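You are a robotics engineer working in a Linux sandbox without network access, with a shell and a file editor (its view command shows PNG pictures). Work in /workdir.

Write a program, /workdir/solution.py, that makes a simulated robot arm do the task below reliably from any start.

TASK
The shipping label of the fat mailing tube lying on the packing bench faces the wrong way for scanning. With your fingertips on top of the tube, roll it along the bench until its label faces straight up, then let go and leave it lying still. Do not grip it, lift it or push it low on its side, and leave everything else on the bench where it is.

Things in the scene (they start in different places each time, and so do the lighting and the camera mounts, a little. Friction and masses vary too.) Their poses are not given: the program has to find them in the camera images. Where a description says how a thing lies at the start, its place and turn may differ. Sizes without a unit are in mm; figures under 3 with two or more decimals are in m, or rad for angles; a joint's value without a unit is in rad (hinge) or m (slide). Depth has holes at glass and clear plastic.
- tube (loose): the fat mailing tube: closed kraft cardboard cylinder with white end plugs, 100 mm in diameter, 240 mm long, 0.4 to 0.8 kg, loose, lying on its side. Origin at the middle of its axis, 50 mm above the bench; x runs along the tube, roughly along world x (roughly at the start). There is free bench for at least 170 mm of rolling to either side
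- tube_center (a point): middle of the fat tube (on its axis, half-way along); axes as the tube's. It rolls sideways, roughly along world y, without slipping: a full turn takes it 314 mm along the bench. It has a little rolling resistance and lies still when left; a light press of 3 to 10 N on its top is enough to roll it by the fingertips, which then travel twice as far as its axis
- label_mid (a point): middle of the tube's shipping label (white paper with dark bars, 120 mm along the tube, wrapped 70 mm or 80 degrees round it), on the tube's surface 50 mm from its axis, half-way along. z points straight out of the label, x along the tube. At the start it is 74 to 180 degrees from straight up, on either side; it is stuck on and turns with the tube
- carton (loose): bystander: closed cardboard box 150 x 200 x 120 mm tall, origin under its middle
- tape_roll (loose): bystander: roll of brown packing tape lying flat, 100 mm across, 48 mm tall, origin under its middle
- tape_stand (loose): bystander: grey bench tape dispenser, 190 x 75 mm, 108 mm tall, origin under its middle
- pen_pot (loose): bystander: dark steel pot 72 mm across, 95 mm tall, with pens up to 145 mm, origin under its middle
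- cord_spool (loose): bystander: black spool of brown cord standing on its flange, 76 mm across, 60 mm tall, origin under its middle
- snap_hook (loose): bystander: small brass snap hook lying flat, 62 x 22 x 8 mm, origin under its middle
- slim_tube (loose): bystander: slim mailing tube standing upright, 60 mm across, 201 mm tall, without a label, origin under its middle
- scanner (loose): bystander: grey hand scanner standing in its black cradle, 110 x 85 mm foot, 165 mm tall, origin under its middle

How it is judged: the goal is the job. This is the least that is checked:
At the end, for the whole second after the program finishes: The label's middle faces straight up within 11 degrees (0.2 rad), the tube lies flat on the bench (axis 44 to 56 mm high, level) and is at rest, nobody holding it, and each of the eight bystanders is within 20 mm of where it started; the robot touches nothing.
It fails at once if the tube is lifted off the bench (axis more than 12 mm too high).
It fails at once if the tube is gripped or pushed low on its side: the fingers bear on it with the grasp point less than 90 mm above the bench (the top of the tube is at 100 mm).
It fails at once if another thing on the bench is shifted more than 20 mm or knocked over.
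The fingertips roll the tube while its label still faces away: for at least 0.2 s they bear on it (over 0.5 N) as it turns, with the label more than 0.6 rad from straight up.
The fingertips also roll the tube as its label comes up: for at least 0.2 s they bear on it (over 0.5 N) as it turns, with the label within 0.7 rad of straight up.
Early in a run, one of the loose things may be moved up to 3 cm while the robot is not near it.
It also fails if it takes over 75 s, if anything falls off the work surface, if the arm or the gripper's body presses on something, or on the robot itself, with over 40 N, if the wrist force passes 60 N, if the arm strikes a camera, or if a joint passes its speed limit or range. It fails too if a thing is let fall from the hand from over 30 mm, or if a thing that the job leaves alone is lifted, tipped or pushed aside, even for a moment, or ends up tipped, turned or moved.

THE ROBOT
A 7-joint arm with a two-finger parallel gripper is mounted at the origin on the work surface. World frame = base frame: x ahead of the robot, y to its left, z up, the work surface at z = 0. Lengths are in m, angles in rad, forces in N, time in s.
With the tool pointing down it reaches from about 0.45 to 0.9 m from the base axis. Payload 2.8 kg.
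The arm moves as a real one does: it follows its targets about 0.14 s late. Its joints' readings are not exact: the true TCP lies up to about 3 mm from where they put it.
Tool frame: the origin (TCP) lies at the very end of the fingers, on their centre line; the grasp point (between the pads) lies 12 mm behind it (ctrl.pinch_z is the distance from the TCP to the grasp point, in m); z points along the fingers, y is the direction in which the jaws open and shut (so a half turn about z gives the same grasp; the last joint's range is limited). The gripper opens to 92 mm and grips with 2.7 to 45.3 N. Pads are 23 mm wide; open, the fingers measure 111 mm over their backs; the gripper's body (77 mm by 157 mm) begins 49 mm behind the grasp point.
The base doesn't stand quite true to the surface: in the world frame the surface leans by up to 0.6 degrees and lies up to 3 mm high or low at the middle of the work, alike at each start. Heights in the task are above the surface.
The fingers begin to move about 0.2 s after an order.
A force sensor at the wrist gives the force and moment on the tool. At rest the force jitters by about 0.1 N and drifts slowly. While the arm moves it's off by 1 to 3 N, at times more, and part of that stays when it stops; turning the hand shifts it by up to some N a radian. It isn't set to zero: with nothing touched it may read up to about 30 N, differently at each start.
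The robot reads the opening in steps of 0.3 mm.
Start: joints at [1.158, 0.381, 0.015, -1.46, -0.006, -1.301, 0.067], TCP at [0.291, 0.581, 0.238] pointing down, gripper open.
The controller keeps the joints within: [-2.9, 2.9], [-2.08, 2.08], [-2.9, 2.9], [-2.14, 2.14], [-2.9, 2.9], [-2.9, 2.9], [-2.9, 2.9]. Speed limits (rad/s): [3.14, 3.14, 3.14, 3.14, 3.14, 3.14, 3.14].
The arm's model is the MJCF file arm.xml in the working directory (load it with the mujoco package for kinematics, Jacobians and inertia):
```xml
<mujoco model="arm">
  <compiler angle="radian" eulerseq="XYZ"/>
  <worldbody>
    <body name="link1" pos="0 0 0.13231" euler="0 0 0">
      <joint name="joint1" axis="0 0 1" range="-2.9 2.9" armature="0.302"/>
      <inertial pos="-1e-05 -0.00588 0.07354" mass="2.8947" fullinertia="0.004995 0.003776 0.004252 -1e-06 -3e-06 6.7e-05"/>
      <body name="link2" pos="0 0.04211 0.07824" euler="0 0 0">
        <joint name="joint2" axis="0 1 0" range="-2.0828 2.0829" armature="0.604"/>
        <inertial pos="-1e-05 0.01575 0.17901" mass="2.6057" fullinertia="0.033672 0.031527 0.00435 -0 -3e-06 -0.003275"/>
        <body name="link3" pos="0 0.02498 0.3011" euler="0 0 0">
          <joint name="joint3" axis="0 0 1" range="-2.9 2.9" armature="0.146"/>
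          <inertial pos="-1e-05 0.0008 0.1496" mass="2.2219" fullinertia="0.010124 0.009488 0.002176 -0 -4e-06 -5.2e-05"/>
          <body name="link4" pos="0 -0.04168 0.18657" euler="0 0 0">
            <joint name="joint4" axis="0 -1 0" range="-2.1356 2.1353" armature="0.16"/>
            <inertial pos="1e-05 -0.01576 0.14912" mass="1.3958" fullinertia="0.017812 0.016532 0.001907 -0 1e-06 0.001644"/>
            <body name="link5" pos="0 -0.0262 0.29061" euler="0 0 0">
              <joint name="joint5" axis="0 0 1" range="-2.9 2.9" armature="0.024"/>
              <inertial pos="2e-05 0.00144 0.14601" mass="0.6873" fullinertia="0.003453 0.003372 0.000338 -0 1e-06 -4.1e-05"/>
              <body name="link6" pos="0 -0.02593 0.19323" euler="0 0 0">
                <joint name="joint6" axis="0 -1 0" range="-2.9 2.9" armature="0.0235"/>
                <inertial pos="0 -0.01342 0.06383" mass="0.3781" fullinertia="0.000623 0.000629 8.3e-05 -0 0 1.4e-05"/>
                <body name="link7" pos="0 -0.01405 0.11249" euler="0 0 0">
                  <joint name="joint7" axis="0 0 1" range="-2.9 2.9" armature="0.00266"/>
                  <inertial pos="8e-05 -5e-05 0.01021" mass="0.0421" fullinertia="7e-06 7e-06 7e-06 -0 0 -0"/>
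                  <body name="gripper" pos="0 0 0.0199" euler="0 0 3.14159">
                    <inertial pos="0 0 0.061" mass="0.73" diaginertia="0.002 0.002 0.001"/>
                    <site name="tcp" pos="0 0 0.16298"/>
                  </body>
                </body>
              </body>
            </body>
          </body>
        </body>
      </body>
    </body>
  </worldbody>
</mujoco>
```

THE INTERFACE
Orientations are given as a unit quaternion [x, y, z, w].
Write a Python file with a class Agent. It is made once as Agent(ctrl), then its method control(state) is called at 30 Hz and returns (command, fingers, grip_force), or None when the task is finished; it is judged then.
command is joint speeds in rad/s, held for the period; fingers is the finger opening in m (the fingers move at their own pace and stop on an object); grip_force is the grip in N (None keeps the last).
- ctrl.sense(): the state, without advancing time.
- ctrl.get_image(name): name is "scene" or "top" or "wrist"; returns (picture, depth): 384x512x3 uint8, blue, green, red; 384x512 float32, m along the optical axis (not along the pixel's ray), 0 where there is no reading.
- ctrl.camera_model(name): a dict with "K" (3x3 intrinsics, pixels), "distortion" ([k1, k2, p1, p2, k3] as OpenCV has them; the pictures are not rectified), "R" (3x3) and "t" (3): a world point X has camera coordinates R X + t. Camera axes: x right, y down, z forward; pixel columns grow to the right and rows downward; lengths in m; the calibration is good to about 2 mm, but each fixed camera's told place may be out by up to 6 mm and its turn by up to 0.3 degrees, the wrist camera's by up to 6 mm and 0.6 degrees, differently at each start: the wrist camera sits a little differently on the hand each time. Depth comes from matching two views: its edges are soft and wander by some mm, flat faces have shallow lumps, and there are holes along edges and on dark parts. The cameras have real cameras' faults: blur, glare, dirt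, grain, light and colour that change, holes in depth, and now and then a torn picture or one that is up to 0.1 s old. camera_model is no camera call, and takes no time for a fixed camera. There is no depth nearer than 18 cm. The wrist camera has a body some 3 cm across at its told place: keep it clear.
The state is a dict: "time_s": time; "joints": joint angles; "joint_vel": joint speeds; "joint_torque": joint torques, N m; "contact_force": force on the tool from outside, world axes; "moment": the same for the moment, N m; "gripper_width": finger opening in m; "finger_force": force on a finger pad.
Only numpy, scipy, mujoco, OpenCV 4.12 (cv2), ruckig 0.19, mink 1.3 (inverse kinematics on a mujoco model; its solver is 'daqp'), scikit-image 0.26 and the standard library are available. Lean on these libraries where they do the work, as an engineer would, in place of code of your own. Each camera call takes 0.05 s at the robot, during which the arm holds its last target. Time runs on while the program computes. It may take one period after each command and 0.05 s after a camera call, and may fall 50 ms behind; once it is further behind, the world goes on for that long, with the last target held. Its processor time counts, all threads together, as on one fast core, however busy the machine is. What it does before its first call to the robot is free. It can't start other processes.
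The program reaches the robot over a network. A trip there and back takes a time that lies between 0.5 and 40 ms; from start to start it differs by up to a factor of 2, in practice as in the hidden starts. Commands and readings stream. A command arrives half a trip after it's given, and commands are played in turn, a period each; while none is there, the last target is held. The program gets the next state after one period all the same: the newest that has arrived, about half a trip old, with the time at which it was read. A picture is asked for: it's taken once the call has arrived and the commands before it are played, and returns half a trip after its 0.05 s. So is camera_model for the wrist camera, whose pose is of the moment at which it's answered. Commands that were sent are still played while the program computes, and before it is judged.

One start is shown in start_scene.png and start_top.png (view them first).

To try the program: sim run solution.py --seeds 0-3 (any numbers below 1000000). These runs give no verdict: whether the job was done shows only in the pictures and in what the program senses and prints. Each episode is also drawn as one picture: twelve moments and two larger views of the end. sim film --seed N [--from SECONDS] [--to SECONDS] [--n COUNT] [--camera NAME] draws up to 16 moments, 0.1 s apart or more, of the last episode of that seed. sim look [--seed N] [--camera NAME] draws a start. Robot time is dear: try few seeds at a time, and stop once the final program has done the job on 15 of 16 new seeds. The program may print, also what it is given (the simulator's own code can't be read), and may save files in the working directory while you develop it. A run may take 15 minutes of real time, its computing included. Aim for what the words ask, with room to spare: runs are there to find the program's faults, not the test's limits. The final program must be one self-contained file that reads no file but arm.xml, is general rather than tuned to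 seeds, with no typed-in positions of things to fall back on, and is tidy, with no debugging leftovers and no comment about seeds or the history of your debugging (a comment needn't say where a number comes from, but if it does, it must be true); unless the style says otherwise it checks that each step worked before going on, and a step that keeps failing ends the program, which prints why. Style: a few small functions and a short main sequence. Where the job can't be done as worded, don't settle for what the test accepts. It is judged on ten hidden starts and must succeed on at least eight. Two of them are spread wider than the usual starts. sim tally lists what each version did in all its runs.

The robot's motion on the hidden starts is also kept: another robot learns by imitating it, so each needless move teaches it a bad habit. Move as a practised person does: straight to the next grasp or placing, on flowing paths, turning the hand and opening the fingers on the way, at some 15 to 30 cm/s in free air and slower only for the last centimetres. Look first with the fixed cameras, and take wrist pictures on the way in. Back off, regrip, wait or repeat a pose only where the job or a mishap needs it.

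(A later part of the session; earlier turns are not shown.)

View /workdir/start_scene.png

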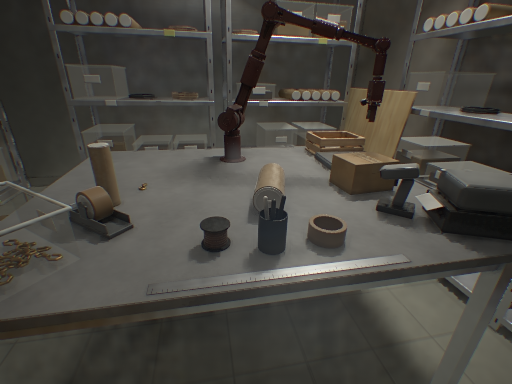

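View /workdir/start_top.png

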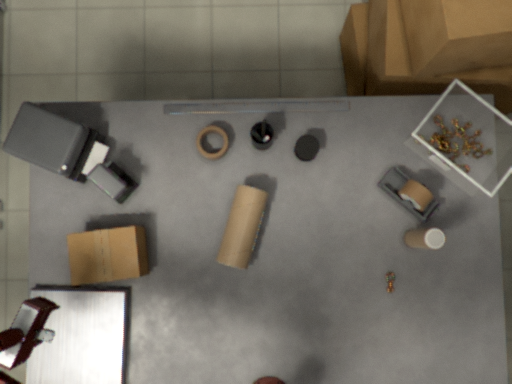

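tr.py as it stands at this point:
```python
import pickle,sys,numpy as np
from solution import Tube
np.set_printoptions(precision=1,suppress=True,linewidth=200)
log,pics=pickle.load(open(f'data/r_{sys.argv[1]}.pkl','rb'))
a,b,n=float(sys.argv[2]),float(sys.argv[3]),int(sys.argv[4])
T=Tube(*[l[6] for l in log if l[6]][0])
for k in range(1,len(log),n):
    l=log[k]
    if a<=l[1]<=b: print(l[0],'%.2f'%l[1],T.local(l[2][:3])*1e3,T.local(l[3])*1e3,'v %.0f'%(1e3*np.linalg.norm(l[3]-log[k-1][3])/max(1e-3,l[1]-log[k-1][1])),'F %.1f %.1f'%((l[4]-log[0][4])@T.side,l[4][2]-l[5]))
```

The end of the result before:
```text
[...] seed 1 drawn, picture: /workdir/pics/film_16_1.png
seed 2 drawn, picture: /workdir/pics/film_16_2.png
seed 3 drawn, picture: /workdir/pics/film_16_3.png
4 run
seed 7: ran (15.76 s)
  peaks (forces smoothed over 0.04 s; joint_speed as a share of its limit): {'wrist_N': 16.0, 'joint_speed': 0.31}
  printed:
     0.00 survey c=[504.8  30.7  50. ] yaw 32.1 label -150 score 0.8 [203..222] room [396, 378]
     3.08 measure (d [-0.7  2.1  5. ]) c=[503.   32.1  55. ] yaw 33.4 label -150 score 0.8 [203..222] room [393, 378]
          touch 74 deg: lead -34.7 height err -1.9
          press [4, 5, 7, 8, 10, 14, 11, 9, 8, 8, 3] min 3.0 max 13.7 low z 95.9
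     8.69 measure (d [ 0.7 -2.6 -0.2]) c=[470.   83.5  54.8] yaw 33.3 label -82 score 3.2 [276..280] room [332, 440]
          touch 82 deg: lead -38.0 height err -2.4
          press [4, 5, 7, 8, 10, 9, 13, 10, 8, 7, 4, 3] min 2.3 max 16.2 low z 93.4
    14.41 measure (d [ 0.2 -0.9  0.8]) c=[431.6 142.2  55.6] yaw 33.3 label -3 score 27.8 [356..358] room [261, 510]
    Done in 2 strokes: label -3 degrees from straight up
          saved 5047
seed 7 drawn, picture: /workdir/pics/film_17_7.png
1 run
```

```bash
cd /workdir; python tr.py 5643 4.2 8.6 2; python tr.py 5884 3.4 7 2; python tr.py 4097 10.8 13 2;  python - <<'E'
import pickle,cv2,numpy as np
R=[]
for k in (5573,5884,5643,4097,5047):
    log,pics=pickle.load(open(f'data/r_{k}.pkl','rb'))
    W=[p[1][0] for p in pics if p[0]=='wrist'];W=(W+[W[0]*0])[:4];R.append(np.hstack(W)[:320])
cv2.imwrite('a.png',np.vstack(R))
E
```

View /workdir/a.png

```text
touch 4.24 [ 0.  39.7 47.6] [ 1.3 36.9 52. ] v 23 F -0.2 -0.4
touch 4.31 [ 0.  39.7 46.8] [ 1.5 37.  50.9] v 15 F -0.1 -0.2
touch 4.38 [ 0.  39.7 46. ] [ 1.6 37.1 50. ] v 13 F -0.1 -0.1
touch 4.44 [ 0.  39.7 45.2] [ 1.6 37.1 49.2] v 13 F 0.1 -0.4
touch 4.51 [ 0.  39.7 44.4] [ 1.6 37.  48.4] v 13 F 0.2 0.0
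touch 4.58 [ 0.  39.7 43.6] [ 1.7 36.9 47.6] v 12 F 0.5 0.1
touch 4.64 [ 0.  39.7 42.8] [ 1.7 36.8 46.7] v 13 F -0.0 0.3
touch 4.71 [ 0.  39.7 42. ] [ 1.7 36.7 45.9] v 12 F -0.3 0.1
touch 4.78 [ 0.  39.7 41.2] [ 1.7 36.7 45.1] v 13 F 0.2 -0.3
touch 4.84 [ 0.  39.7 40.4] [ 1.7 36.7 44.4] v 9 F 0.6 0.9
touch 4.91 [ 0.  39.7 39.6] [ 1.9 37.1 44. ] v 9 F 0.3 1.9
touch 4.97 [ 0.  39.7 38.8] [ 1.8 38.  43.5] v 18 F 0.2 2.4
roll 5.04 [-0.  39.7 38.3] [ 1.8 39.7 42.9] v 31 F 1.6 3.1
roll 5.11 [-0.2 39.  38.5] [ 1.9 39.5 42.4] v 10 F 0.4 5.1
roll 5.17 [-0.8 37.5 38.9] [ 1.9 39.8 42.1] v 4 F 2.1 5.8
roll 5.24 [-1.5 35.1 39.6] [ 1.9 39.8 41.9] v 6 F 2.1 7.2
roll 5.31 [-2.  32.1 40.6] [ 1.9 39.6 41.7] v 7 F 2.9 8.5
roll 5.38 [-2.3 28.6 41.6] [ 1.9 38.2 42.1] v 27 F 2.8 7.8
roll 5.44 [-2.2 24.4 42.7] [ 1.7 35.7 42.8] v 42 F 2.3 7.7
roll 5.51 [-2.1 20.  43.6] [ 1.6 32.3 43.7] v 56 F 1.4 7.2
roll 5.58 [-1.9 15.7 44.5] [ 1.7 28.2 44.5] v 63 F 1.9 7.3
roll 5.64 [-1.8 11.3 45.2] [ 1.7 23.8 45.4] v 69 F 1.9 7.0
roll 5.71 [-1.6  7.  45.8] [ 1.7 19.2 46.1] v 71 F 1.3 7.1
roll 5.78 [-1.5  2.6 46.3] [ 1.8 14.6 46.8] v 70 F 0.7 7.1
roll 5.84 [-1.3 -1.8 46.7] [ 1.8 10.  47.3] v 70 F 0.8 6.9
roll 5.91 [-1.2 -6.1 47. ] [ 1.9  5.4 47.7] v 69 F 0.2 6.7
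roll 5.97 [ -1.  -10.5  47.6] [ 1.9  0.9 48.8] v 71 F 1.1 10.1
roll 6.04 [ -0.9 -14.8  47.8] [ 1.9 -3.6 49.6] v 68 F 0.9 8.8
roll 6.11 [ -0.7 -19.2  47.9] [ 2.  -8.3 49.8] v 71 F 0.2 7.8
roll 6.17 [ -0.6 -23.6  48. ] [  2.  -13.   49.9] v 71 F 0.6 7.9
roll 6.24 [ -0.5 -27.9  48. ] [  2.  -17.8  49.9] v 73 F -0.2 7.3
roll 6.31 [ -0.3 -32.3  48. ] [  2.  -22.8  49.9] v 76 F 0.6 7.1
roll 6.38 [ -0.2 -36.6  48. ] [  2.1 -28.   50. ] v 78 F 0.6 7.3
roll 6.44 [ -0.  -41.   48.1] [  2.1 -33.2  50. ] v 76 F 0.1 8.0
roll 6.51 [  0.1 -45.4  48.1] [  2.1 -37.4  50. ] v 64 F 0.0 8.1
roll 6.58 [  0.3 -49.7  48.2] [  2.1 -41.8  50. ] v 65 F 0.1 7.2
roll 6.64 [  0.4 -54.1  48.2] [  2.2 -46.1  50.1] v 65 F -0.3 7.6
roll 6.71 [  0.6 -58.4  48.2] [  2.2 -50.5  50.1] v 66 F 0.5 7.3
roll 6.78 [  0.7 -62.8  48.2] [  2.2 -54.9  50. ] v 67 F 0.5 7.2
roll 6.84 [  0.9 -67.2  48.2] [  2.2 -59.4  49.9] v 68 F 0.3 7.2
roll 6.91 [  1.  -71.5  48. ] [  2.3 -63.9  49.7] v 66 F -0.3 6.8
roll 6.97 [  1.1 -75.9  47.4] [  2.3 -68.3  48.8] v 68 F -0.6 3.1
roll 7.04 [  1.3 -80.3  46.8] [  2.3 -72.8  48.4] v 67 F -0.0 2.8
roll 7.11 [  1.4 -84.6  46.1] [  2.3 -77.2  48. ] v 67 F 0.1 3.1
roll 7.17 [  1.6 -89.   45.2] [  2.3 -81.7  47.6] v 67 F 0.2 2.0
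roll 7.24 [  1.7 -93.3  44.2] [  2.3 -86.1  47.1] v 66 F -0.6 2.1
roll 7.31 [  1.9 -97.7  43.1] [  2.3 -90.5  46.4] v 67 F -0.2 1.8
roll 7.38 [   2.  -102.1   41.9] [  2.4 -94.9  45.6] v 67 F -0.2 1.5
roll 7.44 [   2.2 -106.4   40.5] [  2.4 -99.2  44.7] v 67 F -0.7 1.4
roll 7.51 [   2.3 -110.7   39.1] [   2.4 -103.6   43.7] v 67 F -0.1 0.6
roll 7.58 [   2.1 -114.4   37.8] [   2.4 -107.9   42.6] v 67 F -0.1 0.9
roll 7.64 [   1.6 -117.5   36.5] [   2.5 -112.1   41.6] v 64 F -0.2 0.4
roll 7.71 [   0.9 -120.    35.4] [   2.5 -116.    40.4] v 58 F -0.3 -0.3
roll 7.78 [   0.3 -121.7   34.5] [   2.5 -119.3   39.2] v 51 F 0.1 -0.1
roll 7.84 [   0.  -122.5   33.9] [   2.5 -121.9   38.1] v 40 F -1.5 0.3
roll 7.91 [   0.  -122.6   33.6] [   2.4 -123.8   37.2] v 29 F -1.1 1.5
rel 7.97 [  -0.  -122.7   33.7] [   2.3 -124.9   36.6] v 16 F -1.1 2.1
rel 8.04 [  -0. -123.   34.] [   2.1 -125.4   36.3] v 6 F -0.7 2.2
rel 8.11 [  -0.  -123.2   34.7] [   2.1 -125.5   36.2] v 3 F -0.7 2.4
rel 8.18 [  -0.  -123.5   35.6] [   2.  -125.7   36.1] v 2 F -1.1 2.2
rel 8.24 [  -0.  -123.7   36.7] [   1.8 -125.8   36.2] v 5 F -0.6 1.5
rel 8.31 [  -0.  -124.    38.1] [   0.9 -126.    36.4] v 16 F -0.0 0.2
rel 8.38 [   0.  -124.4   39.4] [  -0.2 -126.1   36.8] v 19 F 0.0 -0.7
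rel 8.44 [   0.  -124.4   41.3] [  -1.1 -126.4   37.7] v 19 F -0.3 -0.4
rel 8.51 [   0.  -124.4   45. ] [  -1.5 -126.8   38.8] v 19 F -0.3 -0.7
rel 8.57 [   0.  -124.4   51.5] [  -2.2 -127.1   40.4] v 31 F -0.1 -1.4
touch 3.46 [ -0.  -27.6  52.2] [  0.1 -31.2  56.4] v 13 F 0.7 0.4
touch 3.52 [ -0.  -27.6  51.4] [  0.1 -31.2  55.5] v 13 F 1.0 0.2
touch 3.59 [ -0.  -27.6  50.6] [  0.1 -31.2  54.7] v 12 F 1.1 -0.2
touch 3.66 [ -0.  -27.6  49.8] [  0.1 -31.2  53.9] v 12 F 0.9 -0.3
touch 3.73 [ -0.  -27.6  49. ] [  0.1 -31.2  53. ] v 12 F 1.0 -0.1
touch 3.79 [ -0.  -27.6  48.2] [  0.1 -31.2  52.2] v 13 F 1.2 0.0
touch 3.86 [ -0.  -27.6  47.4] [  0.1 -31.2  51.4] v 12 F 1.2 0.0
touch 3.92 [ -0.  -27.6  46.6] [  0.1 -31.2  50.5] v 12 F 0.9 0.0
touch 3.99 [ -0.  -27.6  45.8] [  0.1 -31.2  49.7] v 12 F 1.1 0.2
touch 4.06 [ -0.  -27.6  45. ] [  0.1 -31.2  48.9] v 12 F 1.2 0.2
touch 4.12 [ -0.  -27.6  44.2] [  0.1 -31.2  48.1] v 12 F 0.9 -0.0
touch 4.19 [ -0.  -27.6  43.4] [  0.1 -31.2  47.3] v 12 F 0.9 0.2
touch 4.26 [ -0.  -27.6  42.6] [  0.1 -31.2  46.5] v 12 F 0.6 0.1
touch 4.33 [ -0.  -27.6  41.8] [  0.1 -31.1  45.7] v 12 F 0.9 0.1
touch 4.39 [ -0.  -27.6  41. ] [  0.2 -31.1  45. ] v 9 F 0.9 1.5
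touch 4.46 [ -0.  -27.6  40.2] [  0.3 -31.5  44.6] v 9 F 0.3 2.7
roll 4.53 [ -0.1 -27.4  40.1] [  0.4 -31.8  44.2] v 8 F 0.1 3.8
roll 4.59 [ -0.7 -26.4  40.2] [  0.5 -32.   43.8] v 6 F -0.2 4.7
roll 4.66 [ -1.2 -24.7  40.4] [  0.5 -32.1  43.5] v 3 F -0.4 5.1
roll 4.72 [ -1.5 -22.4  40.8] [  0.4 -32.8  43.3] v 14 F -0.3 5.3
roll 4.79 [ -1.7 -19.4  41.3] [  0.2 -33.   43.2] v 5 F -0.2 6.1
roll 4.86 [ -1.7 -15.8  42. ] [  0.1 -31.9  43.2] v 28 F -0.9 7.8
roll 4.92 [ -1.5 -11.7  42.6] [  0.1 -29.3  43.7] v 41 F -0.9 7.6
roll 4.99 [-1.3 -7.6 43.3] [  0.2 -26.1  44.3] v 51 F -1.3 8.9
roll 5.06 [-1.2 -3.5 43.9] [  0.2 -22.5  45. ] v 56 F -0.7 9.5
roll 5.12 [-1.   0.6 44.4] [  0.2 -18.6  45.6] v 61 F -1.2 10.4
roll 5.19 [-0.8  4.7 45. ] [  0.2 -14.5  46.2] v 62 F -0.9 11.4
roll 5.26 [-0.7  8.8 45.4] [  0.2 -10.4  46.7] v 63 F 0.0 10.2
roll 5.33 [-0.5 13.  45.8] [ 0.2 -6.1 47.2] v 64 F -0.4 11.4
roll 5.39 [-0.4 17.1 46. ] [ 0.2 -1.9 47.6] v 64 F -0.1 10.5
roll 5.46 [-0.2 21.2 46.3] [ 0.2  2.3 47.9] v 64 F 0.0 11.1
roll 5.53 [-0.  25.3 46.8] [ 0.3  6.2 49.1] v 62 F -0.8 17.3
roll 5.59 [ 0.1 29.4 47.3] [ 0.4 10.6 49.8] v 66 F 0.6 15.5
roll 5.66 [ 0.3 33.5 47.8] [ 0.3 14.9 49.9] v 66 F 0.3 14.3
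roll 5.72 [ 0.5 37.6 48.1] [ 0.3 20.3 50. ] v 84 F 0.3 12.2
roll 5.79 [ 0.6 41.7 48.4] [ 0.3 26.4 50. ] v 96 F 0.5 10.6
roll 5.86 [ 0.8 45.9 48.4] [ 0.2 32.5 50. ] v 92 F 0.5 7.5
roll 5.92 [ 1.  50.  48.3] [ 0.2 37.9 50.1] v 71 F 1.7 4.9
roll 5.99 [ 1.1 54.1 48.2] [ 0.2 41.5 50. ] v 56 F 0.6 5.4
roll 6.06 [ 1.3 58.2 48.1] [ 0.2 45.2 50. ] v 56 F 0.4 6.3
roll 6.12 [ 1.5 62.3 48. ] [ 0.2 49.  50. ] v 57 F 1.1 6.4
roll 6.19 [ 1.6 66.4 47.9] [ 0.3 52.9 49.9] v 59 F 1.3 7.0
roll 6.26 [ 1.7 70.2 47.7] [ 0.3 57.  49.9] v 62 F 1.3 7.7
roll 6.33 [ 1.6 73.3 47.5] [ 0.4 61.3 49.8] v 66 F 1.0 6.6
roll 6.39 [ 1.3 75.9 47.3] [ 0.5 65.9 49.6] v 70 F 1.5 6.7
roll 6.46 [ 0.8 77.7 47.1] [ 0.4 69.7 49.3] v 47 F 1.4 6.0
roll 6.53 [ 0.2 78.9 46.8] [ 0.4 72.6 48.9] v 44 F 0.8 2.7
roll 6.59 [ 0.  79.3 46.5] [ 0.4 74.7 48.5] v 28 F 1.2 2.8
rel 6.66 [-0.  79.4 46.4] [ 0.4 76.  48.4] v 17 F 1.2 2.8
rel 6.72 [-0.  79.4 46.7] [ 0.4 76.6 48.3] v 5 F 1.0 3.4
rel 6.79 [-0.  79.5 47.2] [ 0.4 76.6 48.3] v 1 F 1.0 3.1
rel 6.86 [-0.  79.6 47.9] [ 0.4 76.6 48.3] v 1 F 1.5 3.1
rel 6.92 [-0.  79.7 49. ] [ 0.4 76.6 48.3] v 0 F 1.3 3.1
rel 6.99 [-0.  79.8 50.3] [ 0.4 76.7 48.4] v 3 F 1.2 2.3
touch 10.84 [30.5 73.2 58. ] [29.  69.7 64.8] v 94 F -1.5 -0.7
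touch 10.91 [30.5 73.2 57.2] [29.1 68.3 62. ] v 40 F -0.4 -0.0
touch 10.97 [30.5 73.2 56.4] [29.5 68.2 60.4] v 22 F -0.3 -0.1
touch 11.04 [30.5 73.2 55.6] [30.  69.3 59.3] v 26 F -0.1 0.2
touch 11.11 [30.5 73.2 54.8] [30.6 71.2 58.4] v 34 F -0.1 -0.0
touch 11.18 [30.5 73.2 54. ] [30.9 72.6 57.6] v 23 F 0.5 -0.2
touch 11.24 [30.5 73.2 53.2] [30.8 72.2 56.7] v 16 F 0.2 0.1
touch 11.31 [30.5 73.2 52.4] [30.6 71.5 55.9] v 18 F 0.2 -0.3
touch 11.38 [30.5 73.2 51.6] [30.4 70.5 55. ] v 19 F 0.4 0.1
touch 11.44 [30.5 73.2 50.8] [30.4 70.4 54.2] v 13 F -0.0 -0.2
touch 11.51 [30.5 73.2 50. ] [30.5 70.9 53.4] v 13 F 0.3 -0.2
touch 11.57 [30.5 73.2 49.2] [30.5 70.9 52.6] v 12 F 0.3 0.1
touch 11.64 [30.5 73.2 48.4] [30.5 70.6 51.8] v 13 F 0.1 -0.1
touch 11.71 [30.5 73.2 47.6] [30.4 70.5 51. ] v 12 F 0.6 0.2
touch 11.78 [30.5 73.2 46.8] [30.4 70.4 50.2] v 12 F 0.0 -0.0
touch 11.84 [30.5 73.2 46. ] [30.4 70.3 49.4] v 12 F 0.4 -0.4
touch 11.91 [30.5 73.2 45.2] [30.3 70.2 48.6] v 12 F -0.0 -0.1
touch 11.97 [30.5 73.2 44.4] [30.3 70.1 47.8] v 12 F 0.2 -0.3
touch 12.04 [30.5 73.2 43.6] [30.3 70.  47. ] v 12 F 0.1 -0.1
roll 12.11 [30.5 73.3 43.4] [30.4 70.  46.6] v 2 F 0.3 5.3
roll 12.18 [30.5 74.2 43.5] [30.4 69.8 46.6] v 5 F 0.4 8.2
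roll 12.24 [30.5 75.6 43.5] [30.4 68.9 46.6] v 15 F 0.2 8.4
roll 12.31 [30.5 77.6 43.6] [30.4 68.5 46.6] v 3 F -0.4 8.7
roll 12.38 [30.6 79.2 43.8] [30.4 69.8 46.5] v 16 F -0.1 10.9
roll 12.44 [30.6 80.2 44.1] [30.5 71.2 46.5] v 24 F -0.0 11.5
roll 12.51 [30.6 80.5 44.4] [30.7 72.7 46.5] v 21 F 0.3 11.8
rel 12.57 [30.6 80.5 44.5] [30.8 73.9 46.5] v 16 F 0.2 10.9
rel 12.64 [30.6 80.5 44.8] [30.8 74.6 46.5] v 10 F -0.1 9.8
rel 12.71 [30.6 80.5 45.3] [30.8 75.  46.5] v 5 F 0.2 8.9
rel 12.78 [30.6 80.5 46. ] [30.8 75.2 46.5] v 3 F -0.0 7.6
rel 12.84 [30.6 80.5 47.1] [30.8 75.4 46.6] v 2 F 0.2 5.3
rel 12.91 [30.6 80.5 48.4] [30.8 75.9 46.7] v 11 F 0.0 2.2
rel 12.97 [30.6 80.5 49.8] [30.7 77.5 46.8] v 29 F 0.8 -0.3
```

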